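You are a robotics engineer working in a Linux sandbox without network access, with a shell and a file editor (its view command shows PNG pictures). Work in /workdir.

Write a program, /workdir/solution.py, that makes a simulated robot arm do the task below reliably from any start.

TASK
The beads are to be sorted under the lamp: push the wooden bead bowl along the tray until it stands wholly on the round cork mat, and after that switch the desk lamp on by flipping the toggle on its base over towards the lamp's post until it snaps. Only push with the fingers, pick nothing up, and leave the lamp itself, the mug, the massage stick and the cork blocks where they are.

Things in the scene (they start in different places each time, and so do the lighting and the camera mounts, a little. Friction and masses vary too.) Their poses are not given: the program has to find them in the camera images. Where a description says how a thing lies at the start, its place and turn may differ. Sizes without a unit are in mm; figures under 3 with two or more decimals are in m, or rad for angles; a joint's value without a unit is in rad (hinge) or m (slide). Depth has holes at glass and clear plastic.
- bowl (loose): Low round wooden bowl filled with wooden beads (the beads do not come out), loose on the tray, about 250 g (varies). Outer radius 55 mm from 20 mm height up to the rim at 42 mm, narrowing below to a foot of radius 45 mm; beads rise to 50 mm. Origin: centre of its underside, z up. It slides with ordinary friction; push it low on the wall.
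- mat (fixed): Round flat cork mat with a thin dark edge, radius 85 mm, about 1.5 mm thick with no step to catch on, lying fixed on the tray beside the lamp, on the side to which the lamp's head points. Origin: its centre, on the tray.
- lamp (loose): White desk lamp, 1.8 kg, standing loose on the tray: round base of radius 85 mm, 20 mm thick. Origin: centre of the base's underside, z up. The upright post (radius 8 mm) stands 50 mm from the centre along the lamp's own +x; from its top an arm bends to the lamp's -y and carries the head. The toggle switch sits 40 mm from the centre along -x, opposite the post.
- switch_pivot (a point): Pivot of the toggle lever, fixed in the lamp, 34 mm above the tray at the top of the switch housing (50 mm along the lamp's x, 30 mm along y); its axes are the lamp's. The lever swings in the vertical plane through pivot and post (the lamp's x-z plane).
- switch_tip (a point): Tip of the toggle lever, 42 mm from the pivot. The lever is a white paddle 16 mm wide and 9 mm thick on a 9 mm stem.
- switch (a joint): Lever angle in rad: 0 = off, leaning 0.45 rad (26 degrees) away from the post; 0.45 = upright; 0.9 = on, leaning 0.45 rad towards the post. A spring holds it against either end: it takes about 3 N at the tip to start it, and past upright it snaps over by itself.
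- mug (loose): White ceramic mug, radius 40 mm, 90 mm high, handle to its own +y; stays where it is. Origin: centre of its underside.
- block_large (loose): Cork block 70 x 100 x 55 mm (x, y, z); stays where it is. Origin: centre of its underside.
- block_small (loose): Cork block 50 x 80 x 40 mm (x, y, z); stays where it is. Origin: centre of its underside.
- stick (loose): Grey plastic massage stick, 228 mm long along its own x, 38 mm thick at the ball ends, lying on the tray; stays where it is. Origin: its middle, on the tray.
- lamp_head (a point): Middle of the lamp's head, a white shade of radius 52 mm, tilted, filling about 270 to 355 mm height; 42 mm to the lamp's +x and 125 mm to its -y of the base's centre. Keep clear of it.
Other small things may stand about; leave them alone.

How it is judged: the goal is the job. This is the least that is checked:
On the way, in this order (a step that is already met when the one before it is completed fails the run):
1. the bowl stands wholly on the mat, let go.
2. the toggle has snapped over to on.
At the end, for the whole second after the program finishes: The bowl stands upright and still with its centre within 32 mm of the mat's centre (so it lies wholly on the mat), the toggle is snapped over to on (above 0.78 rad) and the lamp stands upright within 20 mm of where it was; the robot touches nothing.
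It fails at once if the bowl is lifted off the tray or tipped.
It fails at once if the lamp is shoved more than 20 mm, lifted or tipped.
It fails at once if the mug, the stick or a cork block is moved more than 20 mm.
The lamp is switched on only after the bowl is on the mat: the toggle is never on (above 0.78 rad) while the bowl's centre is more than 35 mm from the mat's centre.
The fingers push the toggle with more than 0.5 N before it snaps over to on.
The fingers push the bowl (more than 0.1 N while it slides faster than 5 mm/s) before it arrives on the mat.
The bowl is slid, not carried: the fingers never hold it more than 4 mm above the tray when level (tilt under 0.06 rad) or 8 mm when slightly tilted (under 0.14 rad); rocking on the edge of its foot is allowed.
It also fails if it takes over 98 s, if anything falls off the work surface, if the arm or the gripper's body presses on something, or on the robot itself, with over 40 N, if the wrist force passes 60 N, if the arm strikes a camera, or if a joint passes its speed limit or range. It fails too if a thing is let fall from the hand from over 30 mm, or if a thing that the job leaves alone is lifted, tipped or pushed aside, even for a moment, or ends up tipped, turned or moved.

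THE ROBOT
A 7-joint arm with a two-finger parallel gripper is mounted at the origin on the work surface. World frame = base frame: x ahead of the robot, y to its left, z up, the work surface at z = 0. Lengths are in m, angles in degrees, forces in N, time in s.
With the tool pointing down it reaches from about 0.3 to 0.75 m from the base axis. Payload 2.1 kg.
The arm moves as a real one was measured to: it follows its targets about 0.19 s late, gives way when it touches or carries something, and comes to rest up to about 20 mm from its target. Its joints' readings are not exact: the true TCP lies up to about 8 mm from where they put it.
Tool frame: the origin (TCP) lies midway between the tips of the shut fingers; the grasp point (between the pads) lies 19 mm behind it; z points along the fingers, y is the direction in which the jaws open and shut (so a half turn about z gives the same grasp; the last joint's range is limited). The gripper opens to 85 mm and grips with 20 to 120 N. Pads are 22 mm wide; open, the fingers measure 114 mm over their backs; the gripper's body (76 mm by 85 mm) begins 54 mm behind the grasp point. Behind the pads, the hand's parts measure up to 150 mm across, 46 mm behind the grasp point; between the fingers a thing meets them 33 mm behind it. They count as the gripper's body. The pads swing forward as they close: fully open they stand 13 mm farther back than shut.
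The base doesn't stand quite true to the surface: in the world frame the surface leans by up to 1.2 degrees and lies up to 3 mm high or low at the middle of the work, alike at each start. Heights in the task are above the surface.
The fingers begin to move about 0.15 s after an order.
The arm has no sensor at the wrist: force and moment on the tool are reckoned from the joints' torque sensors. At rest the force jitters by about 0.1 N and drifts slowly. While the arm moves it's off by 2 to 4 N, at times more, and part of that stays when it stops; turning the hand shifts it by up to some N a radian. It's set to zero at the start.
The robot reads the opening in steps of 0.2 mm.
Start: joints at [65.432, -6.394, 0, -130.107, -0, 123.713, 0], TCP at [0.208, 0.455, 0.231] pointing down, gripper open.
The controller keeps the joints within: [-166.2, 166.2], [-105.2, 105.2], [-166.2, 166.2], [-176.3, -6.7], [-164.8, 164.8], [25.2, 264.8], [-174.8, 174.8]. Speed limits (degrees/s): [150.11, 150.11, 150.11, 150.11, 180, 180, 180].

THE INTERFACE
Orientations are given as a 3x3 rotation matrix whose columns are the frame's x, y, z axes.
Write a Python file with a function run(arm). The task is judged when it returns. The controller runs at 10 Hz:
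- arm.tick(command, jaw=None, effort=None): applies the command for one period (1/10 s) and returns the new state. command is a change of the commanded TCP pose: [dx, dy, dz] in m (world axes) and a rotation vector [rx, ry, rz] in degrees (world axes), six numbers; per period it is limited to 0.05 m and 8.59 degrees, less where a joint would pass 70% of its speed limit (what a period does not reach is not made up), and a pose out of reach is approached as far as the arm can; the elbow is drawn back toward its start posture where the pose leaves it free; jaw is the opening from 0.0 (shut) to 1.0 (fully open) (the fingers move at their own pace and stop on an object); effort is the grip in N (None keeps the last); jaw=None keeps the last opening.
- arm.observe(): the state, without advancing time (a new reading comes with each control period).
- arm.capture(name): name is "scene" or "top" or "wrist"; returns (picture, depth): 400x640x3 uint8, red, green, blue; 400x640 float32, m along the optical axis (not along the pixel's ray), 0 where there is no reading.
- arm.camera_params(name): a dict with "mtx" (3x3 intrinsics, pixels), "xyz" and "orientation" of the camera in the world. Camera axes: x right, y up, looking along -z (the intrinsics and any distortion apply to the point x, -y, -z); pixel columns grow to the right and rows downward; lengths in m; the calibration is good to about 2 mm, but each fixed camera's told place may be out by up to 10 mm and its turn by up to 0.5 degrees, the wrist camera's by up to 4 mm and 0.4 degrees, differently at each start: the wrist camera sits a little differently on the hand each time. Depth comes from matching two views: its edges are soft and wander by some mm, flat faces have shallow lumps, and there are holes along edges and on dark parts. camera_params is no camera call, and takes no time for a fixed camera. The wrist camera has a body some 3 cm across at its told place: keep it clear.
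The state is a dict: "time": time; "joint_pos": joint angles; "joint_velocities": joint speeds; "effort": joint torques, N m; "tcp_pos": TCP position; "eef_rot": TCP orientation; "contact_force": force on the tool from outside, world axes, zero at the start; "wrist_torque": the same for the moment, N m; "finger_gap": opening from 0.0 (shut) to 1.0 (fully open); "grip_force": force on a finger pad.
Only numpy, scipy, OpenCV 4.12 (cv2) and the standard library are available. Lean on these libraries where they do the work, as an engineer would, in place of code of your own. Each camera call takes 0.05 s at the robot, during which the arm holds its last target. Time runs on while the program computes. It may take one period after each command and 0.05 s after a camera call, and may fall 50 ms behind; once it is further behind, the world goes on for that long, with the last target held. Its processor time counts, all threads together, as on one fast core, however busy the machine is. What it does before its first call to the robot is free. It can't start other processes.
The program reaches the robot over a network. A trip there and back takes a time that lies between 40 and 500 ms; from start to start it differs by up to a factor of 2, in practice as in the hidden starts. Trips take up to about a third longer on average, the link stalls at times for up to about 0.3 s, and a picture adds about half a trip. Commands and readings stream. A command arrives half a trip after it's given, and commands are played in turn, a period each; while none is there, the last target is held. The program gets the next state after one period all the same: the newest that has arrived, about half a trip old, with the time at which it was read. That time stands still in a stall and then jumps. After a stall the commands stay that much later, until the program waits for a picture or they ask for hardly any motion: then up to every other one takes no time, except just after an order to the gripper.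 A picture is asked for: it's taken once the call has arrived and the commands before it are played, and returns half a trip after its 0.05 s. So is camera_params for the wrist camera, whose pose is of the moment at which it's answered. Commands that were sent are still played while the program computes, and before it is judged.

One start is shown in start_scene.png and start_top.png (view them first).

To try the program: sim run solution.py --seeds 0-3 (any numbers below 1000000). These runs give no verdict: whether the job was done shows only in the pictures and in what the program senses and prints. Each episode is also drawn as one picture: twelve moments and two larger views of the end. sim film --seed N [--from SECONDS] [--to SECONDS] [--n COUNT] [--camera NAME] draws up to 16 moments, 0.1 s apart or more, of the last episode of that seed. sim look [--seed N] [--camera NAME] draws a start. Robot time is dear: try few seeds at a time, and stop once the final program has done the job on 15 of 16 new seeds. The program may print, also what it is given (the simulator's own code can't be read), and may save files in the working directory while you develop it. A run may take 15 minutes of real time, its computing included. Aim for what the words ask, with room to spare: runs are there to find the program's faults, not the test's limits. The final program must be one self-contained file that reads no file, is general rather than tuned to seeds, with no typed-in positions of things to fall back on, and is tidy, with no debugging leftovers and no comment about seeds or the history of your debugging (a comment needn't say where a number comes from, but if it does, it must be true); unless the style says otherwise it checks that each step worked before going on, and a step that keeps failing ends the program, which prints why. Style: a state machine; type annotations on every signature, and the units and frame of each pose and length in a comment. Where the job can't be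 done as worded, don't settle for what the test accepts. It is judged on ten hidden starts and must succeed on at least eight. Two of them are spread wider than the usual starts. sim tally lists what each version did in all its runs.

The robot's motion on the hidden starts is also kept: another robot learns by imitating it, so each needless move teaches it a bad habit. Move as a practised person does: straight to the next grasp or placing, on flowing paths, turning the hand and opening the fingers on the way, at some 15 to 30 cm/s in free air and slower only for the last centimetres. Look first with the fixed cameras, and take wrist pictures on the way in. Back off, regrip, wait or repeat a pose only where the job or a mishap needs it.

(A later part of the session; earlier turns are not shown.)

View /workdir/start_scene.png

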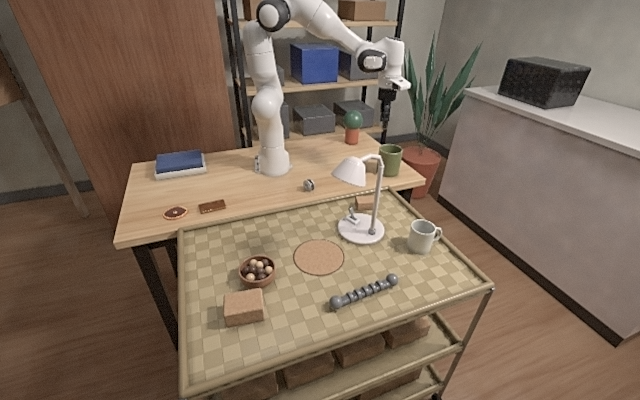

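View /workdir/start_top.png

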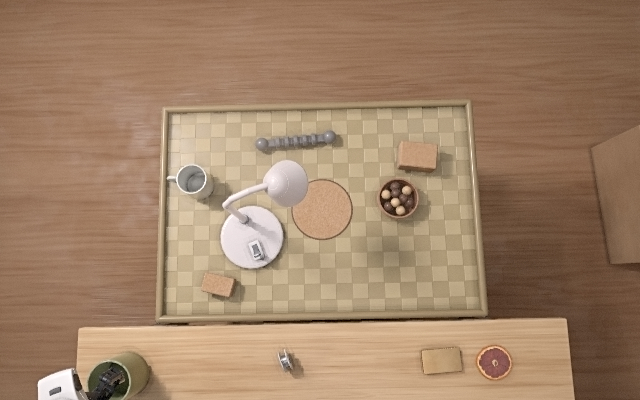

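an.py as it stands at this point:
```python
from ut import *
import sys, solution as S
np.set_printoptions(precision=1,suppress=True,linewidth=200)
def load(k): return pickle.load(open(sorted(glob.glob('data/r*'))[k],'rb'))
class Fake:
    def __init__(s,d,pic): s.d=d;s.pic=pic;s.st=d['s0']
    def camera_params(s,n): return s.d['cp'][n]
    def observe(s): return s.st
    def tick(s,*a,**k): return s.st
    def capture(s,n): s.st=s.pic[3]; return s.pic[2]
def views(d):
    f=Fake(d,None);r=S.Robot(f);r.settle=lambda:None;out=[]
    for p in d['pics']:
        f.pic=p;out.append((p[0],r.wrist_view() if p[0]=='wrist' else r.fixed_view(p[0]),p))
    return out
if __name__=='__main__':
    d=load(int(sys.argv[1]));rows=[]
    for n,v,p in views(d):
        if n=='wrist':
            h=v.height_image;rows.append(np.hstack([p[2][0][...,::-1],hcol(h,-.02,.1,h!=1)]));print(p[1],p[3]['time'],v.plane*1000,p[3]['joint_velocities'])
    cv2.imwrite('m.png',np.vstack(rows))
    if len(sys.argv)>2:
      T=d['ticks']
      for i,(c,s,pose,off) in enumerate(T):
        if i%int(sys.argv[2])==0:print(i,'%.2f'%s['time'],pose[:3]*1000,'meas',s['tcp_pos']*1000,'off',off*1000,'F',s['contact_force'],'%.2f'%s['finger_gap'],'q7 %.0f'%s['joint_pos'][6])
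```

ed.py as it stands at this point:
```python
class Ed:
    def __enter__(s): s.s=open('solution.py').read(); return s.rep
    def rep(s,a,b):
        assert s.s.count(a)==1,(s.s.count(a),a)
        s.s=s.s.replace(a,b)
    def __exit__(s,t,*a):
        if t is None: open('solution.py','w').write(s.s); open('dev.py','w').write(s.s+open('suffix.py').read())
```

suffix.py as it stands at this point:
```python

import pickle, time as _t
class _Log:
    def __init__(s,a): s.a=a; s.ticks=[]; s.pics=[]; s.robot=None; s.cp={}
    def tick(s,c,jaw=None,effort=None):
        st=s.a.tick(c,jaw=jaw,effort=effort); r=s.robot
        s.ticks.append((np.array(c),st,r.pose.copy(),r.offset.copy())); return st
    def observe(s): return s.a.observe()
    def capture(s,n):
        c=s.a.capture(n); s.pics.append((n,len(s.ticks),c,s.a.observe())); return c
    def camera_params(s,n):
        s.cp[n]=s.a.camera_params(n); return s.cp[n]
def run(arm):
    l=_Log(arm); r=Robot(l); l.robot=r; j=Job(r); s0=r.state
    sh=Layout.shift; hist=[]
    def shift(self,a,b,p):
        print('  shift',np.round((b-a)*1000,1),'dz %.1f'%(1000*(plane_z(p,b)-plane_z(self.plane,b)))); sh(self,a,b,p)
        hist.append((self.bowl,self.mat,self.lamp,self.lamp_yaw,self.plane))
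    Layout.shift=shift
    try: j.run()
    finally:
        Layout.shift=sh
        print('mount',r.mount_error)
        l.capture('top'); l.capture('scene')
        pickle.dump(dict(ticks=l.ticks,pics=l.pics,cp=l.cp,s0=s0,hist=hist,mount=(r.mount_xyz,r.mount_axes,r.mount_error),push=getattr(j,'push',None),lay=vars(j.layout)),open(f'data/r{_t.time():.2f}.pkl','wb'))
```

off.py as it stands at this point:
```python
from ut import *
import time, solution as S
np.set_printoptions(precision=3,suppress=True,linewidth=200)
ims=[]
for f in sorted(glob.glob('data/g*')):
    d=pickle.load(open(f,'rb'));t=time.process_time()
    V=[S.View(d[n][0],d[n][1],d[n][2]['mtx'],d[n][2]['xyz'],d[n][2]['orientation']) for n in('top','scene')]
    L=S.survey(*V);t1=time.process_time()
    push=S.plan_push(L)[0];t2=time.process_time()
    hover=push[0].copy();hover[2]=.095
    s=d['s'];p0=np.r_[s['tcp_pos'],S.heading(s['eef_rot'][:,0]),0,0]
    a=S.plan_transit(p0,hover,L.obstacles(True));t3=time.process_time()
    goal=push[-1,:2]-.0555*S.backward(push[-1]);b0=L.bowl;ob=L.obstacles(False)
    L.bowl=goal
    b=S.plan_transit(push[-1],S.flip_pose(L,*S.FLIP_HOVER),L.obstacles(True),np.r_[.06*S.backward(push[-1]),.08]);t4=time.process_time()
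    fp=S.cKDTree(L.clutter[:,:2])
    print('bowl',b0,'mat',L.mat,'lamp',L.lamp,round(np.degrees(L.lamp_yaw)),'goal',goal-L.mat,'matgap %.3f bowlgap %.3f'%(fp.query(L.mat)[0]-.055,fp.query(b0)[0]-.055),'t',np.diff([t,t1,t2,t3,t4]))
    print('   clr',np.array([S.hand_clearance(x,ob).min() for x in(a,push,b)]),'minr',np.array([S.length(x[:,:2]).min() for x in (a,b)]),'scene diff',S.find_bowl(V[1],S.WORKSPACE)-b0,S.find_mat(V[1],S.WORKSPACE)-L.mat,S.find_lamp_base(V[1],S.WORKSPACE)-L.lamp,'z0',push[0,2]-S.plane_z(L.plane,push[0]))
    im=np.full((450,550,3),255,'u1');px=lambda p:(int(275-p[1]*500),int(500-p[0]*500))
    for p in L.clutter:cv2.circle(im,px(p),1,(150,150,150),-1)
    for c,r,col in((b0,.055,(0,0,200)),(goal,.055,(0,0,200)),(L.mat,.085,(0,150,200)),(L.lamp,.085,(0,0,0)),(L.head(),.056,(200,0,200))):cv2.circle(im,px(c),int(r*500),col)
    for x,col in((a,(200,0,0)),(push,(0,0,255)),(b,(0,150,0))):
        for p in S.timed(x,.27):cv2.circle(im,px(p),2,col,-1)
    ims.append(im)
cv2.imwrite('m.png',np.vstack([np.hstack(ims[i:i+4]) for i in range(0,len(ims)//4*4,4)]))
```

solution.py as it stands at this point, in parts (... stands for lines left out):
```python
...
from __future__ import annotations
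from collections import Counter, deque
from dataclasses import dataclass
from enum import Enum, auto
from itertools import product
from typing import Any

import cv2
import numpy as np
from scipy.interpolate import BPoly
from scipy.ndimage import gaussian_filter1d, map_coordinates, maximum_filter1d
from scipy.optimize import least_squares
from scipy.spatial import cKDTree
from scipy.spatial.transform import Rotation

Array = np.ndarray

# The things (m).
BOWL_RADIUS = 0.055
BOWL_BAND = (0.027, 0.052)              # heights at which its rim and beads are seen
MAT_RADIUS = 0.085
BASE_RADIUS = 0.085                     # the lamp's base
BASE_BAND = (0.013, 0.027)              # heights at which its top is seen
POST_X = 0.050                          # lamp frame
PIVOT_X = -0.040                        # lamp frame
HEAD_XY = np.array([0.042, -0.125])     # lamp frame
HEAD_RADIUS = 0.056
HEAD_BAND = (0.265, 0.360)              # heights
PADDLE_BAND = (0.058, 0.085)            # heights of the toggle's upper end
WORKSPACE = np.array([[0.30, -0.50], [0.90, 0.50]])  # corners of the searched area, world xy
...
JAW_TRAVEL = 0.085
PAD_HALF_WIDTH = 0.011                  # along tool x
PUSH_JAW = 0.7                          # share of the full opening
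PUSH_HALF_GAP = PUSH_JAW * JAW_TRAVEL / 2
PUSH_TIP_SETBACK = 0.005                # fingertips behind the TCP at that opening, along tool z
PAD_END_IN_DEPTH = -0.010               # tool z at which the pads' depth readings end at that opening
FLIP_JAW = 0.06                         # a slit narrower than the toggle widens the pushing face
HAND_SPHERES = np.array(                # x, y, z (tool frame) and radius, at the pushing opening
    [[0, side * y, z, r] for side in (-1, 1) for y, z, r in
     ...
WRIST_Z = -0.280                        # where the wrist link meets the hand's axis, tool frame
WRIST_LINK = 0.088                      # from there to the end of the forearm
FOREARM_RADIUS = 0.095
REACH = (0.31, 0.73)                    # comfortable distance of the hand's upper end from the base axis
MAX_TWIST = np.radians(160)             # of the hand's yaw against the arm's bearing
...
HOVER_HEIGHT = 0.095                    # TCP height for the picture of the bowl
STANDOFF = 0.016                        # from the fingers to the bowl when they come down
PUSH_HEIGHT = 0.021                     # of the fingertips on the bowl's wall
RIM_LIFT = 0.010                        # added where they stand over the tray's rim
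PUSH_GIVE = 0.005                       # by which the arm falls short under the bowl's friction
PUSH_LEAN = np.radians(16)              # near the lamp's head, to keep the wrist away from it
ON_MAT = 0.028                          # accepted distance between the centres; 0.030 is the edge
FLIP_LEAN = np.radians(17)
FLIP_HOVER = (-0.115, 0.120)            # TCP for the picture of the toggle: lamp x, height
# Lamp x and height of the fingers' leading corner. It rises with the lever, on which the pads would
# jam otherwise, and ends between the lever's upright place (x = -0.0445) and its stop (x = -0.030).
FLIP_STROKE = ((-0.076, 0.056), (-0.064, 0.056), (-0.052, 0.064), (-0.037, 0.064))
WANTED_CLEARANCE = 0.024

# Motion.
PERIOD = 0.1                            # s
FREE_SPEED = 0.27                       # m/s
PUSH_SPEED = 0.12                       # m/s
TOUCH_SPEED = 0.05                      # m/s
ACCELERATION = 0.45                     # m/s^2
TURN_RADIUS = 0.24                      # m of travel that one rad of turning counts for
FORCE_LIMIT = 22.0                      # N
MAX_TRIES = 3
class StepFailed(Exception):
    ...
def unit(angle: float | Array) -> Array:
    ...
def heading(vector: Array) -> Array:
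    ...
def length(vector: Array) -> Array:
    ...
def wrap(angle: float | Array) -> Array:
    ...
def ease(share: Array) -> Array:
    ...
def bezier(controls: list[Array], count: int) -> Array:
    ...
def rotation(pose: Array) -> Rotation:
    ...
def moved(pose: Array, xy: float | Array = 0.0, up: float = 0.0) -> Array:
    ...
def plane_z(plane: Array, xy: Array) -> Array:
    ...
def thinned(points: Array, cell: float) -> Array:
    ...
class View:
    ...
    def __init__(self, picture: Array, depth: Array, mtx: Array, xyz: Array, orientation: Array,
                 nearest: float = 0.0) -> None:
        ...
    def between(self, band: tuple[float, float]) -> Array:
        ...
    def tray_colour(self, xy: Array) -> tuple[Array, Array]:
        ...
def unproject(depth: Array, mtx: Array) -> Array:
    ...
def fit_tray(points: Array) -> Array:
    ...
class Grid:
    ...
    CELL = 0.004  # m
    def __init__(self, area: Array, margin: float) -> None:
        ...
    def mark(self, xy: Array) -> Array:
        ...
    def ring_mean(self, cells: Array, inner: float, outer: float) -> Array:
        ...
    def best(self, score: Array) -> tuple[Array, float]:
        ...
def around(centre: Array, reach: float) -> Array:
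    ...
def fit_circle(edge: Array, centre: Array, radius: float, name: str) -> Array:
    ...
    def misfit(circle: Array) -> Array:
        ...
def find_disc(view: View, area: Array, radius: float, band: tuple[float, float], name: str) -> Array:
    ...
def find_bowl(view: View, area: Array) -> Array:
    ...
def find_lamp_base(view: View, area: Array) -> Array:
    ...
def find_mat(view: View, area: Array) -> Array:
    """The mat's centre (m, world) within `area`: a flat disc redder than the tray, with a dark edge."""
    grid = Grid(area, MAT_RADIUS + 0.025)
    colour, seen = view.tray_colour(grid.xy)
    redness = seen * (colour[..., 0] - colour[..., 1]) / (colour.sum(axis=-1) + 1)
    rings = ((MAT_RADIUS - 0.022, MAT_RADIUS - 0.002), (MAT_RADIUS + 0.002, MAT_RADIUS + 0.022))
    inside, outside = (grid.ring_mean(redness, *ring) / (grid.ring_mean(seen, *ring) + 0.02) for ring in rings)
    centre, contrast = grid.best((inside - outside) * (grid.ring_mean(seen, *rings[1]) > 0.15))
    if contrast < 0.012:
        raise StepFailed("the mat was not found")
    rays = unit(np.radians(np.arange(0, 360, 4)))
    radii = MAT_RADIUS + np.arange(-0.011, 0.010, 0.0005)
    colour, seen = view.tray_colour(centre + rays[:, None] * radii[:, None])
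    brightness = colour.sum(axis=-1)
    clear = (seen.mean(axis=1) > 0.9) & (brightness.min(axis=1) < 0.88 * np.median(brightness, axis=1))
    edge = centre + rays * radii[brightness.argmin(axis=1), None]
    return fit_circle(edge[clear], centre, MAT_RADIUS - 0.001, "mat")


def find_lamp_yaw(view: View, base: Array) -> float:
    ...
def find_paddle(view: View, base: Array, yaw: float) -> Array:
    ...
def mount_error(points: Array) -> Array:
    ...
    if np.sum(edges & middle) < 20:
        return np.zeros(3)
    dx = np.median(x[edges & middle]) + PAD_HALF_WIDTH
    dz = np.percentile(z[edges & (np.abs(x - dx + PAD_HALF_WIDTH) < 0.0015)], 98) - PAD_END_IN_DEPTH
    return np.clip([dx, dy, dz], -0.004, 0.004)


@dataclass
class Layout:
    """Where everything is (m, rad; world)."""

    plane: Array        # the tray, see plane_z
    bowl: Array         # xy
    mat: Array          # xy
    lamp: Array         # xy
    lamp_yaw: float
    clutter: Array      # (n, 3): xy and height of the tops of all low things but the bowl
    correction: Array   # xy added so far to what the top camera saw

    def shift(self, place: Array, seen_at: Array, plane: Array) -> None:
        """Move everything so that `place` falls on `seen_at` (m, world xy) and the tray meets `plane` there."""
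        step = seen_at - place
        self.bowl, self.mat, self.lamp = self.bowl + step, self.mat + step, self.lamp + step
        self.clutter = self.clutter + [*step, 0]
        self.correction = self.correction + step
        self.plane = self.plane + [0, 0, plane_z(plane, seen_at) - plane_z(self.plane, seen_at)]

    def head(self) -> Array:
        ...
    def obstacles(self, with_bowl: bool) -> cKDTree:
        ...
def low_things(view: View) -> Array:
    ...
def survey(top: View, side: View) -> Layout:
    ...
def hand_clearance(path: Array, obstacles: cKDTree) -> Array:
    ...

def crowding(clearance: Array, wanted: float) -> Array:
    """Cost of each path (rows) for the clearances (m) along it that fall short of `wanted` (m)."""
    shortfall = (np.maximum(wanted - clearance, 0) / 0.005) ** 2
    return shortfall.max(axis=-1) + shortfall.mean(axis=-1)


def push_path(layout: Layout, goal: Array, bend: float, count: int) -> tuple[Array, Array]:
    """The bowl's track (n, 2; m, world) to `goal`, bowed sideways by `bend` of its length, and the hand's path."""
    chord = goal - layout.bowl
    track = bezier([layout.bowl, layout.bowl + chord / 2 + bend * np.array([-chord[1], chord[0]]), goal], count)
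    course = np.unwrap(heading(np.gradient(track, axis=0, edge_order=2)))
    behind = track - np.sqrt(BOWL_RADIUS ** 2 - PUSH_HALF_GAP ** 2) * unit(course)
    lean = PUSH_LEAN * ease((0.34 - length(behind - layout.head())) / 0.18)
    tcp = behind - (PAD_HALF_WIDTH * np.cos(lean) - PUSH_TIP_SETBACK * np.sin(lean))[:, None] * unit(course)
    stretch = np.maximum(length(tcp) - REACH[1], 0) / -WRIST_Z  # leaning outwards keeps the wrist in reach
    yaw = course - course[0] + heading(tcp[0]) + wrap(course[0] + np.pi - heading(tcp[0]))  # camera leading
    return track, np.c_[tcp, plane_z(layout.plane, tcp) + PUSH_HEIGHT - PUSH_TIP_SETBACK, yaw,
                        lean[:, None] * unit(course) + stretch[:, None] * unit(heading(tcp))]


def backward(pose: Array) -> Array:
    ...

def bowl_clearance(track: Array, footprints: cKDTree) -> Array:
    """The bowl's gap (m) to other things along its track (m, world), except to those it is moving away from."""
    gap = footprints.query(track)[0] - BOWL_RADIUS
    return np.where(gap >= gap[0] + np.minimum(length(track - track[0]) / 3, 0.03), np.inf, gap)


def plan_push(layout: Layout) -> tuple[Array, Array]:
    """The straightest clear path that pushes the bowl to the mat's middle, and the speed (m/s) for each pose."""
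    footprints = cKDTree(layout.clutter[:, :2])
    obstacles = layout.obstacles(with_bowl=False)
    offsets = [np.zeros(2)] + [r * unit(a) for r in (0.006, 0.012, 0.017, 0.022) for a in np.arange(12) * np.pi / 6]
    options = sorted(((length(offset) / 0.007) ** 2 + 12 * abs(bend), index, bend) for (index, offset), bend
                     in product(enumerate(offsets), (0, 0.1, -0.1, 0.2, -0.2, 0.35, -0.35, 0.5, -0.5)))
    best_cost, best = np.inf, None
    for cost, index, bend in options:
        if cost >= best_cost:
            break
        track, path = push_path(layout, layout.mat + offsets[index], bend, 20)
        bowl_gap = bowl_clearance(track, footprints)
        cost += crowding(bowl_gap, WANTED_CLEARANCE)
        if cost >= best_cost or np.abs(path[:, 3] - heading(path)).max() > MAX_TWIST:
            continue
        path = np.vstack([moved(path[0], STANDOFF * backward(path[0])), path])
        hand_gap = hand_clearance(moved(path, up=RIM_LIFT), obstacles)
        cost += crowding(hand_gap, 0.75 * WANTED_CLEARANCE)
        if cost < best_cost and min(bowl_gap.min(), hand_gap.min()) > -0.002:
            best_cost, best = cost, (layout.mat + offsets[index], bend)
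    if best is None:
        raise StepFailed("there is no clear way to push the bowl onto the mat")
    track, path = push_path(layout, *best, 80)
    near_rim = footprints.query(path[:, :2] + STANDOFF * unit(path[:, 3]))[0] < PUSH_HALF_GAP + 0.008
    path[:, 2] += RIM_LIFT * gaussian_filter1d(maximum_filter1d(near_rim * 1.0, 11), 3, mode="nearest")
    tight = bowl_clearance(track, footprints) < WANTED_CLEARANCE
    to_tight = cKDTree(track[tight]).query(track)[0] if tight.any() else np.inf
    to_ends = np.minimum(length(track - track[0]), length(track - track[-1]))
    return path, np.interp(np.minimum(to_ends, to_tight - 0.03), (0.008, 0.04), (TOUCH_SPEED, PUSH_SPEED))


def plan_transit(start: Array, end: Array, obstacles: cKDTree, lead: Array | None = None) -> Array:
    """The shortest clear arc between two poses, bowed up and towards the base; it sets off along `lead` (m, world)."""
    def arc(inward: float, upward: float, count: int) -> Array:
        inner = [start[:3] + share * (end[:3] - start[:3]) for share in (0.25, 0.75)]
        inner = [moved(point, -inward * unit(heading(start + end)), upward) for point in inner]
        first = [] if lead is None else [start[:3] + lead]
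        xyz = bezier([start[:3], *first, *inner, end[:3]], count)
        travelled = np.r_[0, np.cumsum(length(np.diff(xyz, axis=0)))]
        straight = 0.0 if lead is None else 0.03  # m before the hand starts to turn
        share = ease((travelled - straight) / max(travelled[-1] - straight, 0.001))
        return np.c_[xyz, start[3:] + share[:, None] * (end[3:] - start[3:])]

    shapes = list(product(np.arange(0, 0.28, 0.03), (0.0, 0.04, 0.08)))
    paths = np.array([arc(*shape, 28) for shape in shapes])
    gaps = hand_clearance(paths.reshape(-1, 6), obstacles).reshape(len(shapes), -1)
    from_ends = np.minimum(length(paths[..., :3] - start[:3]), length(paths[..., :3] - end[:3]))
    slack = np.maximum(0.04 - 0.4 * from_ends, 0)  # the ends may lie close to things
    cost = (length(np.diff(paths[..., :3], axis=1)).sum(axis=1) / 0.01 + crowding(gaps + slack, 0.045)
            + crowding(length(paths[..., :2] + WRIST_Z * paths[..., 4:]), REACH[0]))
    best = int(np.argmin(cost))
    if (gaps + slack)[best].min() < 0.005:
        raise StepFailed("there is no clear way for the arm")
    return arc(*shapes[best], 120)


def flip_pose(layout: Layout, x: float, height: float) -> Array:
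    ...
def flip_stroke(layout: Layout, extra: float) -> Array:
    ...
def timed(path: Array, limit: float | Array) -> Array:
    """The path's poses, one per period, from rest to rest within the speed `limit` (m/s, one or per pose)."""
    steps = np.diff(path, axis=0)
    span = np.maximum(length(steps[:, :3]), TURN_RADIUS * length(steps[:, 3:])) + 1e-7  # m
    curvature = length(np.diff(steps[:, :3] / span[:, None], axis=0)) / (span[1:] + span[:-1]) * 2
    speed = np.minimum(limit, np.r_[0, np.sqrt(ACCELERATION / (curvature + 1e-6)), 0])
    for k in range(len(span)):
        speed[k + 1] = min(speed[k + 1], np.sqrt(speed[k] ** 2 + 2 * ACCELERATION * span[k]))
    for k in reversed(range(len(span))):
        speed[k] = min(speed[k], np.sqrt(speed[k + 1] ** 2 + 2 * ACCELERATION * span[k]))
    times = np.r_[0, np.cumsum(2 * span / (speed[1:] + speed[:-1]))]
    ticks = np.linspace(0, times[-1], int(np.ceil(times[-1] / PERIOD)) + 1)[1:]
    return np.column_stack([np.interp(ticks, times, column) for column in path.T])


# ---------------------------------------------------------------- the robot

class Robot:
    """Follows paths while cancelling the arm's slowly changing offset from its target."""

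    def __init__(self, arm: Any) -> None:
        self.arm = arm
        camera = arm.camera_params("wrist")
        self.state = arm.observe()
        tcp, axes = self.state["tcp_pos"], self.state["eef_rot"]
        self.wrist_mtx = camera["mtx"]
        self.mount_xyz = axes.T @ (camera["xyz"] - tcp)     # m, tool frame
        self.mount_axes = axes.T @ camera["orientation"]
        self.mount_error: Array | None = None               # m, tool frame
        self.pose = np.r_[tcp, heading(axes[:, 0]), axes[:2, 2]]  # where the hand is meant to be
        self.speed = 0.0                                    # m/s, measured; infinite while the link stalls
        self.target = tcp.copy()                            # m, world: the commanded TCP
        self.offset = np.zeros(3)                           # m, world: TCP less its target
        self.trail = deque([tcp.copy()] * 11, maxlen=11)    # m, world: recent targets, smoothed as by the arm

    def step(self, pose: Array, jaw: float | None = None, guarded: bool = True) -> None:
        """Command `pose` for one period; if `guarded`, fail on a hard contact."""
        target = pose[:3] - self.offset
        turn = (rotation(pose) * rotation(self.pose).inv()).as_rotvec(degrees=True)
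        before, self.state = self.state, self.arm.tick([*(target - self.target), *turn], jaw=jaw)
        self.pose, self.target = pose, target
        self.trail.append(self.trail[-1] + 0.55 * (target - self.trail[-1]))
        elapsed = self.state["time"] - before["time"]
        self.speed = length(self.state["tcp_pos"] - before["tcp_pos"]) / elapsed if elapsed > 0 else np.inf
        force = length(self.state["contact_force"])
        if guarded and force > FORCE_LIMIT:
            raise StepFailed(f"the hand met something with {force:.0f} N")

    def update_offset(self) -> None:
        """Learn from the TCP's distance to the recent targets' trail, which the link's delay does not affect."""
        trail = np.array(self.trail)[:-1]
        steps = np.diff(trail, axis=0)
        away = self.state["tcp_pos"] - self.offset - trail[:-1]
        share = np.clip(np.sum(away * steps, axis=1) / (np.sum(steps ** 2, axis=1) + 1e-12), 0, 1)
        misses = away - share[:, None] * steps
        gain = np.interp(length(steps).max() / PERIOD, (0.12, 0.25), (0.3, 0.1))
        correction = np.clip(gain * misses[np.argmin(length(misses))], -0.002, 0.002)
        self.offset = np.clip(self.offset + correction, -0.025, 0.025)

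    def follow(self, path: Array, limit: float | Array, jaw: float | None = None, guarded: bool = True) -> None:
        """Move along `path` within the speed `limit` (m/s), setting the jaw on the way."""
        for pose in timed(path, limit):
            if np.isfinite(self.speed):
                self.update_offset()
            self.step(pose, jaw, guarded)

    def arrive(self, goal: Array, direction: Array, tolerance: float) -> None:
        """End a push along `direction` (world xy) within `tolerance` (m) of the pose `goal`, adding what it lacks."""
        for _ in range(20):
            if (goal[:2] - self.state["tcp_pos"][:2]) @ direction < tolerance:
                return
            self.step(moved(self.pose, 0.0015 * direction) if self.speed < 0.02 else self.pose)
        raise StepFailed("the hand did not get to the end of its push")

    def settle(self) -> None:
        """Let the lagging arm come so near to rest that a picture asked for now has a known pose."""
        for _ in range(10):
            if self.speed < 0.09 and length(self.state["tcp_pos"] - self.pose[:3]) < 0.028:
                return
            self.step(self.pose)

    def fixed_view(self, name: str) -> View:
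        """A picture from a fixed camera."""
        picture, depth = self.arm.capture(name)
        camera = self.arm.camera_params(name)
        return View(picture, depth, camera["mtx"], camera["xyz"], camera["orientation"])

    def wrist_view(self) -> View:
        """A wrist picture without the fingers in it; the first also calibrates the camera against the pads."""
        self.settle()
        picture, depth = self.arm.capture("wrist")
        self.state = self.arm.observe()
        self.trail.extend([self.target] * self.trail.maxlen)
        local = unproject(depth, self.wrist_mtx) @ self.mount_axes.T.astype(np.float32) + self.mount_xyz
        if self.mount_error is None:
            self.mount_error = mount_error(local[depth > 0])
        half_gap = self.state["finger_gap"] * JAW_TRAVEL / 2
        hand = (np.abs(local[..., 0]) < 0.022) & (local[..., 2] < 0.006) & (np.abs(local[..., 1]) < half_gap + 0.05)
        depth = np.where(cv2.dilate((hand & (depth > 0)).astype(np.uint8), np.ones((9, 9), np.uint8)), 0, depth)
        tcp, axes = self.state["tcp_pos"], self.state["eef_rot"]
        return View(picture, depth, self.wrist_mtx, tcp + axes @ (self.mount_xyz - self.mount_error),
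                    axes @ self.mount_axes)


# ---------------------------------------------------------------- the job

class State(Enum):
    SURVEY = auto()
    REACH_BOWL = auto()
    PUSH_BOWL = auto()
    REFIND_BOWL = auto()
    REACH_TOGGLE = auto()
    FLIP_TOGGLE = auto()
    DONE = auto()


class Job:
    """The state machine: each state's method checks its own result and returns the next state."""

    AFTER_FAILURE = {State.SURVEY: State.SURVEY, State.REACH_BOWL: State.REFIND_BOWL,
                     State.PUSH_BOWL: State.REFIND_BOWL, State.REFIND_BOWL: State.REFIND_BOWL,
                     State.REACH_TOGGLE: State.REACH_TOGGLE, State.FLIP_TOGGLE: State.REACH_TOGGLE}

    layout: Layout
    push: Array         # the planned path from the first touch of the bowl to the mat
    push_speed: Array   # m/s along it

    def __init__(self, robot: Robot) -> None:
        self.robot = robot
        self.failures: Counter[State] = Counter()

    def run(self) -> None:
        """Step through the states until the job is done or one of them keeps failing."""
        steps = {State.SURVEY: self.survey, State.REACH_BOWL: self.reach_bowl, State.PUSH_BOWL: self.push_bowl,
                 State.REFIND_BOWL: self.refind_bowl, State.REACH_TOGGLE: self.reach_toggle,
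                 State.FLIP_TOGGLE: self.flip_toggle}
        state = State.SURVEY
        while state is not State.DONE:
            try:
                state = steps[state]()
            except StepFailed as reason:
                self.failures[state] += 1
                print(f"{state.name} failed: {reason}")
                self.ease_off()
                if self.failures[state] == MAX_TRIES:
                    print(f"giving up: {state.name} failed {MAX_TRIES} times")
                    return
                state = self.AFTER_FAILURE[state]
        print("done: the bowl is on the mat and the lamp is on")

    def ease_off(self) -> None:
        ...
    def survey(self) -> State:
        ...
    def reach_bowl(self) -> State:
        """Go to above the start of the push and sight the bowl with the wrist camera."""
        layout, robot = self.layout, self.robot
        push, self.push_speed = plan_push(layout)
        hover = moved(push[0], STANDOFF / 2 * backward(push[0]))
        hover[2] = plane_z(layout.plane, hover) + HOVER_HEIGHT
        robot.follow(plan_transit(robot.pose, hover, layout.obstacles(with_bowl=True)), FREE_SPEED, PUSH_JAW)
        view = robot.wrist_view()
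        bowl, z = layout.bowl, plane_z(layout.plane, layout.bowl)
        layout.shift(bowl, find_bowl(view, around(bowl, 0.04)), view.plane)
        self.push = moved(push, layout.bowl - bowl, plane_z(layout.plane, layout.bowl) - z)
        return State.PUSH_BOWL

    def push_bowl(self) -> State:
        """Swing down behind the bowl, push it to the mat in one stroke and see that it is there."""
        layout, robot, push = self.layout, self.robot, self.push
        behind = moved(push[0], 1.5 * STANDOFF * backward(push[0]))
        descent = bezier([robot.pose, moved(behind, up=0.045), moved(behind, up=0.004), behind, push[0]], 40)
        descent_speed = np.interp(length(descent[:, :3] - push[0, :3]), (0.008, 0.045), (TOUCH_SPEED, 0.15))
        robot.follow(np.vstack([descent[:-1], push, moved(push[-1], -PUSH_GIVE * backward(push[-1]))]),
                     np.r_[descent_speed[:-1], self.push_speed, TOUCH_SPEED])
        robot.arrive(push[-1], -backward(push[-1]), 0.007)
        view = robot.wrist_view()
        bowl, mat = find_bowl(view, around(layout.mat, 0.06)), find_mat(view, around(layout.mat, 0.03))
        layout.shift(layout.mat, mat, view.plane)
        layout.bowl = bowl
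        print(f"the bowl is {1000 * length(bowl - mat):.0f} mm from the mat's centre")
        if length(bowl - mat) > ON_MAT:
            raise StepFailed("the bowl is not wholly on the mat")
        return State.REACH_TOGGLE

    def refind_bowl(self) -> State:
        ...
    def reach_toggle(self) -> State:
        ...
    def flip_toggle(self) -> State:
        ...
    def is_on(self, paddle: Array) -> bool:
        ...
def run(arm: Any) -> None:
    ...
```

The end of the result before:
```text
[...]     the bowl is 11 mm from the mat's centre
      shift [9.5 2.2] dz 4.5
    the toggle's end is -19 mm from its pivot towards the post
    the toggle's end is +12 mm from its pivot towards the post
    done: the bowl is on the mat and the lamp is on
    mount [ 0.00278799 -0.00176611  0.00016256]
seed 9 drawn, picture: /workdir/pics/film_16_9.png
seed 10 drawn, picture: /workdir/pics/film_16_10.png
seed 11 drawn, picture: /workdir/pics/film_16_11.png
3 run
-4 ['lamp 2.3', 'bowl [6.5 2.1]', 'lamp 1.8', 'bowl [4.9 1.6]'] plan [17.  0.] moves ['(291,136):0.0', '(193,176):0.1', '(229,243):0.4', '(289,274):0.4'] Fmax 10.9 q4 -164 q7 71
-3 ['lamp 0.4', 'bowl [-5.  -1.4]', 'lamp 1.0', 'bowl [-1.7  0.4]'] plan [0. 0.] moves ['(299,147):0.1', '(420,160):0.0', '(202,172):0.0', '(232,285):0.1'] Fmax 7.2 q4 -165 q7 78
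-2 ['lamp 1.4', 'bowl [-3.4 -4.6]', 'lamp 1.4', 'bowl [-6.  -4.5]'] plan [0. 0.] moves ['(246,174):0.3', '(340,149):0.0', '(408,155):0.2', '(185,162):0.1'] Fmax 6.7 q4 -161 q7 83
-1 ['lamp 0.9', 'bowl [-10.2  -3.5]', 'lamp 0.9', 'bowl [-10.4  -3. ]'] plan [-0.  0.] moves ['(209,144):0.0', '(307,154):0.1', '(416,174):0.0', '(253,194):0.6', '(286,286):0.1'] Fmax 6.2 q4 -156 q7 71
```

```bash
cd /workdir; cat > ev2.py <<'E'
from an import *
from scipy.spatial.transform import Rotation as Ro
for k in range(-int(sys.argv[1]),0):
    d=load(k);V=views(d);P=d['push'];W=[v for v in V if v[0]=='wrist'];s=W[1][2][3];mat=d['hist'][1][1]
    b=S.find_bowl(W[1][1],S.around(mat,.06));goal=P[-1,:2]-.0555*S.backward(P[-1])
    print(k,'tcp err',1000*(s['tcp_pos']-P[-1,:3]),'bowl-goal',1000*(b-goal),'reg',1000*(mat-d['hist'][0][1]),'roterr',(Ro.from_matrix(s['eef_rot'])*S.rotation(P[-1]).inv()).as_rotvec(degrees=True),'slopes',[v[1].plane[:2]*1000 for v in V[:5]])
    o=[]
    for c,st,pose,off in d['ticks'][W[0][2][1]+14:W[1][2][1]:2]:
        j=np.argmin(S.length(P[:,:2]-st['tcp_pos'][:2]));e=st['tcp_pos']-P[j,:3];n=S.unit(P[j,3]+np.pi/2);o.append('%.0f/%.0f(%.0f)'%(1000*e[:2]@n,1000*e[2],1000*off[:2]@n))
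    print('    ',' '.join(o))
    # toggle
    L=S.Layout(**d['lay']);lamp=d['hist'][2][2];ax=S.unit(L.lamp_yaw);o=[]
    for c,st,pose,off in d['ticks'][W[2][2][1]:W[3][2][1]]:
        cr=st['tcp_pos']+.011*st['eef_rot'][:,0];r=cr[:2]-lamp
        if r@ax>-.068:o.append('%.0f,%.0f,%.0f'%(1000*r@ax,1000*(r[1]*ax[0]-r[0]*ax[1]),1000*(cr[2]-S.plane_z(L.plane,cr))))
    print('     T',' '.join(o))
E
python3 ev2.py 6
```

```text
-6 tcp err [-3.5  0.8  2.1] bowl-goal [-6.4  1.9] reg [ 3.5 -2.3] roterr [-0.   0.8  1.4] slopes [array([ -0. , -14.5]), array([ 1.5, -6.9]), array([ -9.9, -14.9]), array([  0.4, -17.3]), array([  2.3, -32.9])]
     2/-1(-5) 5/-1(-3) 7/-3(-1) 9/-3(1) 9/-3(3) 7/-3(5) 4/-3(6) 1/-3(6) 0/-3(6) 1/-3(6) 2/-3(7) 3/-3(7) 2/-2(8) 0/-1(8) -2/1(7) -3/2(7)
     T -68,3,65 -63,4,66 -59,5,66 -58,5,66 -54,5,68 -48,5,71 -43,4,71 -40,2,68 -40,-0,64 -40,-1,62 -40,-1,62 -40,-1,59 -41,-0,59 -41,0,59 -42,2,59 -43,5,60 -46,8,66 -47,11,80 -48,12,99 -49,11,121 -51,10,139
-5 tcp err [-5.8 -3.5 -1. ] bowl-goal [-7.9 -4.2] reg [4.2 2. ] roterr [-0.   0.9  1.4] slopes [array([ 4.9, -8.9]), array([-6.1, -5.3]), array([ -9.7, -27.3]), array([  5.8, -16. ]), array([  8.8, -28.8])]
     8/-3(-2) 9/-3(1) 8/-4(2) 6/-4(3) 7/0(5) 7/4(7) 6/4(8) 4/4(9) 2/3(9) 1/2(9) 1/2(10) -0/2(10) -1/1(9) -0/-1(9) 2/-2(9) 3/-3(10) 3/-4(11) 2/-4(11) -2/-4(11) -5/-3(10) -7/-3(7) -7/-2(7)
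     T -66,5,65 -61,4,66 -59,4,65 -57,4,64 -53,4,64 -48,3,65 -44,2,65 -41,1,64 -40,-0,63 -40,-0,63 -40,-0,62 -41,-0,62 -41,1,62 -43,5,62 -46,9,67 -48,13,78 -49,13,94 -50,13,115 -51,11,134 -53,8,148 -56,5,155
-4 tcp err [-3.5  2.   1.5] bowl-goal [-6.9  3. ] reg [ 4.5 -0.9] roterr [0.1 1.  1.5] slopes [array([ -0. , -14.5]), array([ 1.5, -6.9]), array([-10.2, -14.7]), array([  0. , -16.6]), array([  5.1, -32.2])]
     3/-0(-3) 5/-0(-1) 7/-2(1) 8/-2(3) 7/-2(4) 6/-2(6) 2/-2(6) 0/-2(6) -0/-3(6) 1/-3(6) 2/-3(7) 2/-2(7) 2/-2(7) 1/-2(8) 1/-1(8) -0/0(8) -1/1(7) -2/1(7) -3/1(6)
     T -66,4,60 -66,4,60 -58,6,63 -57,6,63 -56,6,63 -54,5,64 -49,5,65 -44,5,66 -39,4,66 -37,3,66 -36,3,65 -35,3,65 -35,3,64 -35,3,64 -35,3,64 -36,4,63 -38,6,64 -42,9,69 -45,11,81 -47,11,96 -49,10,120 -51,10,139 -53,9,151 -55,7,157
-3 tcp err [-0.3  2.3  0.9] bowl-goal [-3.2  3.5] reg [2.8 2. ] roterr [0.  0.9 1.2] slopes [array([ 0.8, -9.5]), array([ 1.4, -1.6]), array([-1.1, -9.7]), array([  5.7, -13. ]), array([ -4.6, -24.9])]
     -1/-0(-3) -0/-0(-3) -0/-0(-3) 0/0(-3) -1/1(-3) -3/1(-4) -3/1(-5) -3/1(-6) -2/1(-6)
     T -66,-4,63 -61,-3,64 -58,-2,65 -57,-1,64 -54,-1,64 -49,0,64 -44,0,65 -39,1,66 -36,1,66 -35,1,65 -35,1,64 -35,1,64 -35,1,64 -37,0,64 -41,-0,69 -45,-1,80 -47,-1,98 -49,-1,120 -51,-0,138 -54,0,151 -57,0,156
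-2 tcp err [-7.9 -3.   2.8] bowl-goal [-9.8 -2.7] reg [-0.5 -0.2] roterr [-0.6  1.   1.4] slopes [array([-2.2, -2. ]), array([ 3.4, -5.1]), array([-11.2, -12.8]), array([  0.9, -17.1]), array([  6. , -38.7])]
     2/1(-7) 4/0(-6) 7/2(-4) 10/3(-1) 11/0(2) 10/-1(5) 6/-2(7) 3/-2(7) -0/-3(7) -2/-3(6) -4/-3(5) -4/-0(4) -5/2(3) -6/4(1) -6/4(-0) -7/3(-0)
     T -65,1,61 -60,2,63 -59,3,63 -56,4,63 -50,4,65 -43,4,67 -37,3,67 -34,2,66 -33,2,64 -33,3,64 -34,4,64 -34,5,64 -37,8,65 -40,10,70 -44,12,82 -47,12,101 -49,10,123 -51,7,141 -53,5,152 -56,3,156
-1 tcp err [-4.7 -1.7  1.8] bowl-goal [-7.4 -2.2] reg [3.1 0.3] roterr [-0.2  0.9  1.5] slopes [array([-6.7, -9.3]), array([-5.7, -9.9]), array([ -5.4, -20.7]), array([  8.5, -16.9]), array([ 11.5, -30.7])]
     3/-1(-4) 5/-1(-2) 7/-2(-0) 9/-3(2) 10/-1(4) 9/-0(7) 7/-0(8) 2/-1(8) -0/-1(7) -0/-2(7) 1/-2(7) 3/-3(8) 4/-3(9) 2/-3(10) -1/-3(10) -4/-0(8) -5/1(7) -5/2(7)
     T -63,2,63 -60,2,64 -58,3,64 -53,4,65 -47,4,66 -40,3,67 -36,2,66 -35,2,65 -35,3,65 -35,4,64 -36,4,65 -37,5,65 -38,8,65 -42,12,69 -46,14,80 -49,15,100 -50,14,119 -52,12,140 -53,9,152 -55,7,157
```

```bash
cd /workdir; cat > fit.py <<'E'
from an import *
from scipy.spatial.transform import Rotation as Ro
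def jac(q):
    T=fk(q);p=T[-1][:3,3]+.2804*T[-1][:3,2]
    return np.array([np.r_[np.cross(t[:3,2],p-t[:3,3]),t[:3,2]] for t in T]).T
runs=[]
for k in range(-6,0):
    d=load(k);p=d['s0']['tcp_pos'].copy();C=[];rows=[];pics=[x[1] for x in d['pics']];lt=0
    for i,(c,s,pose,off) in enumerate(d['ticks']):
        if i in pics: C+=[p.copy()]*12
        p=p+c[:3];C.append(p.copy())
        if s['time']>lt: rows.append((np.array(C[-12:])[::-1],s,i))
        lt=s['time']
    runs.append(rows)
def feats(s,mode):
    J=jac(s['joint_pos']);qd=np.radians(s['joint_velocities']);Jv=J[:3]
    if mode==0: M=Jv
    else: M=Jv@np.linalg.inv(J.T@np.diag([750,750,750,15,15,15])@J+np.diag([40,30,50,25,35,25,10]))
    return np.c_[M*qd,M*np.tanh(qd/.02),np.eye(3)]
for mode in (0,1):
  lag=[2.]*6;X=[[feats(r[1],mode) for r in rows] for rows in runs]
  def err(rows,L): return np.array([r[1]['tcp_pos']-[np.interp(L,range(12),x) for x in r[0].T] for r in rows])
  for it in range(8):
    A=np.vstack([np.vstack(x) for x in X]);b=np.concatenate([err(r,L).ravel() for r,L in zip(runs,lag)])
    w=np.linalg.lstsq(A,b,rcond=None)[0]
    lag=[min(np.arange(0,6,.1),key=lambda L:np.abs(err(r,L)-np.array(x)@w).mean()) for r,x in zip(runs,X)]
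  res=(b-A@w).reshape(-1,3);np.set_printoptions(precision=4);print(mode,np.round(lag,1),w,'res',1000*res.std(0),1000*np.median(abs(res),0))
E
python3 fit.py
```

```text
0 [3.  2.4 3.2 2.1 2.5 3.3] [-0.1312 -0.209  -0.1276 -0.2043 -0.2504 -0.2194  0.     -0.004  -0.0077 -0.0083 -0.0116 -0.0022 -0.0128  0.      0.0025 -0.0009 -0.0027] res [4.6793 4.5819 6.1396] [2.6754 2.7341 3.3329]
1 [3.8 3.2 4.  2.8 3.3 4.1] [-17.2889  -9.4398 -14.012  -13.205  -16.1582  -6.6685  -6.1176  -1.7474  -0.8121  -5.3082  -2.5032   1.2934  -2.2835  -0.7557   0.002   -0.0019  -0.0041] res [3.6501 4.0457 3.5548] [2.0063 2.2097 1.8326]
```

```bash
cd /workdir; python3 - <<'E'
from ed import Ed
s=open('solution.py').read()
def between(a,b): i=s.index(a); return s[i:s.index(b,i)]
with Ed() as rep:
    rep(between("    brightness = colour.sum(axis=-1)","    return fit_circle(edge[clear]"),'''    brightness = colour.sum(axis=-1)
    flanks = np.minimum(np.roll(brightness, 5, axis=1), np.roll(brightness, -5, axis=1))
    darkness = (1 - brightness / (flanks + 1)) * minimum_filter1d(seen, 11, axis=1, mode="constant")
    clear = darkness.max(axis=1) > 0.08
    edge = centre + rays * radii[darkness.argmax(axis=1), None]
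''')
    rep("np.arange(-0.011, 0.010, 0.0005)","np.arange(-0.014, 0.013, 0.0005)")
    rep("maximum_filter1d\n","maximum_filter1d, minimum_filter1d\n")
    rep('''    """The bowl's gap (m) to other things along its track (m, world), except to those it is moving away from."""
    gap = footprints.query(track)[0] - BOWL_RADIUS
''','''    """The bowl's gap (m) to other things along its track (m, world), except to those it is moving away from."""
    gap = footprints.query(track)[0] - BOWL_RADIUS
''')
    rep('''def plan_push(layout: Layout) -> tuple[Array, Array]:
    """The straightest clear path that pushes the bowl to the mat's middle, and the speed (m/s) for each pose."""''',
    '''@dataclass
class Push:
    """A planned push, sampled from the first touch to the mat."""

    path: Array         # the hand's poses
    track: Array        # (n, 2): the bowl's centre (m, world)
    speed: Array        # m/s
    look_at: int        # the sample at which to check the bowl's place before a narrow spot; 0 for none


def plan_push(layout: Layout) -> Push:
    """The straightest clear push that takes the bowl to the mat's middle, or as near it as there is room."""''')
    rep("        cost += crowding(bowl_gap, WANTED_CLEARANCE)\n","        sway = np.interp(length(track - track[-1]), (0.02, 0.07), (0, 0.008))  # m; more at speed than at the end\n        cost += crowding(bowl_gap - sway, WANTED_CLEARANCE)\n")
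    rep(between("    tight = bowl_clearance","def plan_transit"),'''    narrow = bowl_clearance(track, footprints) < WANTED_CLEARANCE
    to_narrow = cKDTree(track[narrow]).query(track)[0] if narrow.any() else np.full(len(track), np.inf)
    to_ends = np.minimum(length(track - track[0]), length(track - track[-1]))
    speed = np.interp(np.minimum(to_ends, to_narrow - 0.03), (0.008, 0.04), (TOUCH_SPEED, PUSH_SPEED))
    look_at = int(np.argmax(to_narrow < STEERING_ROOM))
    return Push(path, track, speed, look_at if to_ends[look_at] > STEERING_ROOM / 2 else 0)


''')
    rep("WANTED_CLEARANCE = 0.024\n","WANTED_CLEARANCE = 0.024\nSTEERING_ROOM = 0.055                   # of push over which the bowl is brought in line for a narrow spot\n")
    rep("(0.12, 0.25), (0.3, 0.1))","(0.14, 0.25), (0.4, 0.1))")
    rep("-0.002, 0.002)\n        self.offset","-0.0025, 0.0025)\n        self.offset")
    rep("    PUSH_BOWL = auto()\n","    PUSH_BOWL = auto()\n    STEER_BOWL = auto()\n    CHECK_BOWL = auto()\n")
    rep(between("    AFTER_FAILURE =","    def __init__(self, robot"),'''    layout: Layout
    push: Push

''')
    rep(between("        steps = {State.SURVEY","        state = State.SURVEY\n"),'''        steps = {  # each state's method, and where to go on if it fails
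            State.SURVEY: (self.survey, State.SURVEY),
            State.REACH_BOWL: (self.reach_bowl, State.REFIND_BOWL),
            State.PUSH_BOWL: (self.push_bowl, State.REFIND_BOWL),
            State.STEER_BOWL: (self.steer_bowl, State.REFIND_BOWL),
            State.CHECK_BOWL: (self.check_bowl, State.REFIND_BOWL),
            State.REFIND_BOWL: (self.refind_bowl, State.REFIND_BOWL),
            State.REACH_TOGGLE: (self.reach_toggle, State.REACH_TOGGLE),
            State.FLIP_TOGGLE: (self.flip_toggle, State.REACH_TOGGLE)}
''')
    rep('''            try:
                state = steps[state]()''','''            step, after_failure = steps[state]
            try:
                state = step()''')
    rep("self.AFTER_FAILURE[state]","after_failure")
    rep(between("        push, self.push_speed = plan_push","        print(f\"the bowl is"),'''        push = self.push = plan_push(layout)
        hover = moved(push.path[0], STANDOFF / 2 * backward(push.path[0]))
        hover[2] = plane_z(layout.plane, hover) + HOVER_HEIGHT
        robot.follow(plan_transit(robot.pose, hover, layout.obstacles(with_bowl=True)), FREE_SPEED, PUSH_JAW)
        view = robot.wrist_view()
        step = layout.shift(layout.bowl, find_bowl(view, around(layout.bowl, 0.04)), view.plane)
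        push.path, push.track = moved(push.path, step[:2], step[2]), push.track + step[:2]
        return State.PUSH_BOWL

    def push_bowl(self) -> State:
        """Swing down behind the bowl and push it in one stroke, to the mat or to just before a narrow spot."""
        robot, push = self.robot, self.push
        touch = push.path[0]
        behind = moved(touch, 1.5 * STANDOFF * backward(touch))
        descent = bezier([robot.pose, moved(behind, up=0.045), moved(behind, up=0.004), behind, touch], 40)[:-1]
        speed = np.interp(length(descent[:, :3] - touch[:3]), (0.008, 0.045), (TOUCH_SPEED, 0.15))
        if push.look_at:
            part = slice(push.look_at + 1)
            robot.follow(np.vstack([descent, push.path[part]]), np.r_[speed, push.speed[part]])
            return State.STEER_BOWL
        self.push_home(np.vstack([descent, push.path]), np.r_[speed, push.speed])
        return State.CHECK_BOWL

    def steer_bowl(self) -> State:
        """See from above how the bowl really lies, and ease it onto its planned track for the rest of the push."""
        layout, robot, push = self.layout, self.robot, self.push
        rest, planned = push.path[push.look_at:], push.track[push.look_at]
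        try:
            bowl = find_bowl(robot.fixed_view("top"), around(planned - layout.correction, 0.04)) + layout.correction
            error = (bowl - robot.state["tcp_pos"][:2]) - (planned - rest[0, :2])
        except StepFailed as reason:
            print(f"pushing on as planned: {reason}")
            error = np.zeros(2)
        if length(error) > 0.025:
            raise StepFailed("the bowl has slipped off the fingers")
        sideways = unit(rest[0, 3] + np.pi / 2)
        share = ease(length(rest[:, :2] - rest[0, :2]) / STEERING_ROOM)
        self.push_home(moved(rest, -np.outer(share * (error @ sideways), sideways)), push.speed[push.look_at:])
        return State.CHECK_BOWL

    def push_home(self, path: Array, speed: Array) -> None:
        """Push along `path` at `speed` (m/s) until the hand has really got to its end."""
        forward = -backward(path[-1])
        self.robot.follow(np.vstack([path, moved(path[-1], PUSH_GIVE * forward)]), np.r_[speed, TOUCH_SPEED])
        self.robot.arrive(path[-1], forward, 0.007)

    def check_bowl(self) -> State:
        """See with the wrist camera that the bowl is wholly on the mat."""
        layout, view = self.layout, self.robot.wrist_view()
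        bowl, mat = find_bowl(view, around(layout.mat, 0.06)), find_mat(view, around(layout.mat, 0.03))
        layout.shift(layout.mat, mat, view.plane)
        layout.bowl = bowl
''')
    rep(between("    def shift(self","    def head("),'''    def shift(self, place: Array, seen_at: Array, plane: Array) -> Array:
        """Move everything so that `place` falls on `seen_at` (m, world xy) and the tray meets `plane` there.

        Returns the move (m, world xyz).
        """
        step, rise = seen_at - place, plane_z(plane, seen_at) - plane_z(self.plane, seen_at)
        self.bowl, self.mat, self.lamp = self.bowl + step, self.mat + step, self.lamp + step
        self.clutter = self.clutter + [*step, 0]
        self.correction = self.correction + step
        self.plane = self.plane + [0, 0, rise]
        return np.r_[step, rise]

''')
    rep('''        camera = self.arm.camera_params(name)
''','''        camera, self.state = self.arm.camera_params(name), self.arm.observe()
        self.trail.extend([self.target] * self.trail.maxlen)
''')
E
python3 - <<'E'
s=open('/workdir/suffix.py').read()
s=s.replace("; sh(self,a,b,p)","; o=sh(self,a,b,p)").replace("self.lamp_yaw,self.plane))\n","self.lamp_yaw,self.plane)); return o\n").replace("push=getattr(j,'push',None)","push=j.push.path")
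open('/workdir/suffix.py','w').write(s)
E
cat solution.py suffix.py > dev.py; sed -i 's/S.plan_push(L)\[0\]/S.plan_push(L).path/' off.py; sed -i 's/p=S.plan_push(L);p=.*/p=S.plan_push(L).path/' ev.py
python3 off.py | grep bowl | cut -c1-110; python3 -c "
from an import *
fc=S.fit_circle
def f(e,c,r,n):
  o=fc(e,c,r,n);print('  ',n,len(e),(abs(S.length(e-o)-np.median(S.length(e-o)))<.003).sum(),'r %.1f'%(1000*np.median(S.length(e-o))),end=';');return o
S.fit_circle=f
for k in range(-7,0):
  d=load(k);V=views(d);L=S.survey(V[0][1],V[1][1]);W=[v[1] for v in V if v[0]=='wrist'];m=S.find_mat(W[1],S.around(L.mat,.03));print(1000*(S.find_bowl(W[1],S.around(L.mat,.06))-m))
"; sim run dev.py --seeds 6-7; python3 ev.py 2; python3 ev2.py 2
```

```text
bowl [ 0.582 -0.245] mat [ 0.651 -0.048] lamp [0.594 0.16 ] 17 goal [0. 0.] matgap 0.057 bowlgap 0.085 t [0.12
bowl [ 0.588 -0.261] mat [ 0.541 -0.123] lamp [0.593 0.086] -14 goal [-0.  0.] matgap 0.078 bowlgap 0.071 t [0
bowl [ 0.476 -0.323] mat [0.551 0.075] lamp [0.567 0.291] 2 goal [0. 0.] matgap 0.054 bowlgap 0.040 t [0.123 0
bowl [ 0.5   -0.272] mat [0.528 0.016] lamp [0.53 0.22] -4 goal [0.017 0.   ] matgap -0.002 bowlgap 0.085 t [0
bowl [ 0.625 -0.341] mat [0.507 0.086] lamp [0.526 0.287] -2 goal [ 0.01  -0.006] matgap 0.004 bowlgap 0.027 t
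bowl [ 0.509 -0.213] mat [ 0.573 -0.098] lamp [0.546 0.098] 8 goal [0. 0.] matgap 0.057 bowlgap 0.081 t [0.122
bowl [ 0.516 -0.324] mat [ 0.623 -0.029] lamp [0.691 0.181] -18 goal [0. 0.] matgap 0.075 bowlgap 0.036 t [0.1
bowl [ 0.572 -0.324] mat [0.563 0.02 ] lamp [0.657 0.198] -23 goal [-0.  0.] matgap 0.064 bowlgap 0.039 t [0.1
   lamp 68 49 r 82.4;   bowl 67 53 r 53.3;   mat 88 88 r 83.1;   mat 53 53 r 83.6;   mat 45 45 r 83.4;   bowl 57 41 r 59.1;[ -1.8 -13.9]
   lamp 51 39 r 83.6;   bowl 71 61 r 53.2;   mat 56 56 r 83.0;   mat 44 44 r 82.4;   mat 54 50 r 83.3;   bowl 55 38 r 59.7;[1.6 3.4]
   lamp 63 46 r 83.5;   bowl 68 52 r 54.7;   mat 73 73 r 83.0;   mat 36 36 r 82.6;   mat 20 17 r 83.5;   bowl 55 45 r 59.0;[-6.  -9.1]
   lamp 51 39 r 83.6;   bowl 71 61 r 53.2;   mat 56 56 r 83.0;   mat 44 44 r 82.4;   mat 50 48 r 83.3;   bowl 55 38 r 59.4;[5.1 3.8]
   lamp 68 57 r 82.3;   bowl 65 52 r 53.4;   mat 55 55 r 83.1;   mat 59 59 r 83.4;   mat 57 57 r 83.5;   bowl 56 41 r 58.9;[-5.8  1.6]
   lamp 68 49 r 82.0;   bowl 70 54 r 53.0;   mat 88 88 r 83.2;   mat 49 49 r 82.8;   mat 59 58 r 83.7;   bowl 54 50 r 58.9;[-9.5 -2.3]
   lamp 70 60 r 81.8;   bowl 67 57 r 52.6;   mat 88 88 r 83.0;   mat 48 48 r 82.7;   mat 48 48 r 83.3;   bowl 53 48 r 59.0;[-10.5  -1.7]
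seed 6: ran (25.67 s, 0.28 s of it while the program computed)
  peaks (forces smoothed over 0.04 s; joint_speed as a share of its limit): {'wrist_N': 3.81, 'joint_speed': 0.3}
  printed:
      shift [-4.7  3.2] dz 1.8
    CHECK_BOWL failed: too little of the mat's outline is in sight
      shift [11.2 -0.2] dz 3.2
    the toggle's end is -19 mm from its pivot towards the post
    the toggle's end is +12 mm from its pivot towards the post
    done: the bowl is on the mat and the lamp is on
    mount [-0.0003305  -0.00207469 -0.00395514]
seed 7: ran (22.59 s, 0.34 s of it while the program computed)
  peaks (forces smoothed over 0.04 s; joint_speed as a share of its limit): {'wrist_N': 4.02, 'joint_speed': 0.35}
  printed:
      shift [-5.6 -4.8] dz 7.3
    pushing on as planned: the bowl was not found
      shift [3.3 4.2] dz -1.9
    the bowl is 4 mm from the mat's centre
      shift [8.1 1.8] dz 0.1
    the toggle's end is -19 mm from its pivot towards the post
    the toggle's end is +12 mm from its pivot towards the post
    done: the bowl is on the mat and the lamp is on
    mount [-0.0003384   0.00021476 -0.00236615]
seed 6 drawn, picture: /workdir/pics/film_18_6.png
seed 7 drawn, picture: /workdir/pics/film_18_7.png
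2 run
-2 ['lamp 1.7', 'bowl [ 6.5 -0.4]', 'lamp 2.4', 'bowl [ 3.9 -1. ]'] plan [12.  0.] moves ['(197,163):0.0', '(319,165):0.0', '(405,180):0.1', '(219,239):0.2'] Fmax 7.6 q4 -155 q7 69
-1 ['lamp 6.3', 'bowl [12.3  4.3]', 'lamp 1.2', 'bowl [9.  4.7]'] plan [17.  0.] moves ['(291,136):0.0', '(193,176):0.1', '(229,243):0.4'] Fmax 8.9 q4 -169 q7 71
-2 tcp err [-1.8  6.3 -0.6] bowl-goal [-5.   5.8] reg [3.3 4.2] roterr [-0.1  1.   1.5] slopes [array([ 4.9, -8.9]), array([-6.1, -5.3]), array([ -9.3, -27.6]), array([ 5.1, -8.7]), array([  5.6, -17.5])]
     8/-3(-0) 8/-4(3) 5/-6(3) 3/-5(2) 4/-1(4) 6/3(6) 5/3(7) 3/3(7) 1/2(7) 1/2(7) 1/2(8) 0/2(8) -1/1(7) -1/0(6) 1/-0(7) 3/-1(8) 1/-1(10) 1/-2(10) -1/-2(10) -1/-2(10) -4/-1(8) -5/-1(7) -6/-1(5) -5/-1(4) -3/-1(4) -2/-1(4)
     T -67,4,59 -63,4,60 -59,4,62 -58,4,62 -55,4,63 -50,4,65 -44,4,66 -39,2,66 -36,0,65 -35,0,64 -36,1,63 -36,1,63 -37,2,63 -38,5,63 -42,9,67 -44,12,77 -47,12,95 -48,11,115 -49,9,136 -52,6,148 -55,3,155
-1 tcp err [0.8 4.1 1.7] bowl-goal [-2.8  5.2] reg [11.2 -0.2] roterr [-0.1  0.8  1.5] slopes [array([ -0. , -14.5]), array([ 1.5, -6.9]), array([-10.3, -15. ]), array([  0.2, -14.6]), array([ -0.6, -17.8])]
     3/0(-3) 5/-0(-0) 7/-1(1) 8/-2(3) 7/-1(5) 5/-1(6) 2/-2(7) -0/-2(6) -1/-2(6) 1/-2(7) 2/-2(7) 1/-2(7) 2/-1(8) 2/-1(8) 3/-0(8) 3/1(8) 3/1(8) 3/1(7) 2/1(7) 1/1(6) 1/2(6)
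Traceback (most recent call last):
  File "/workdir/ev2.py", line 12, in <module>
    L=S.Layout(**d['lay']);lamp=d['hist'][2][2];ax=S.unit(L.lamp_yaw);o=[]
                                ~~~~~~~~~^^^
IndexError: list index out of range
```

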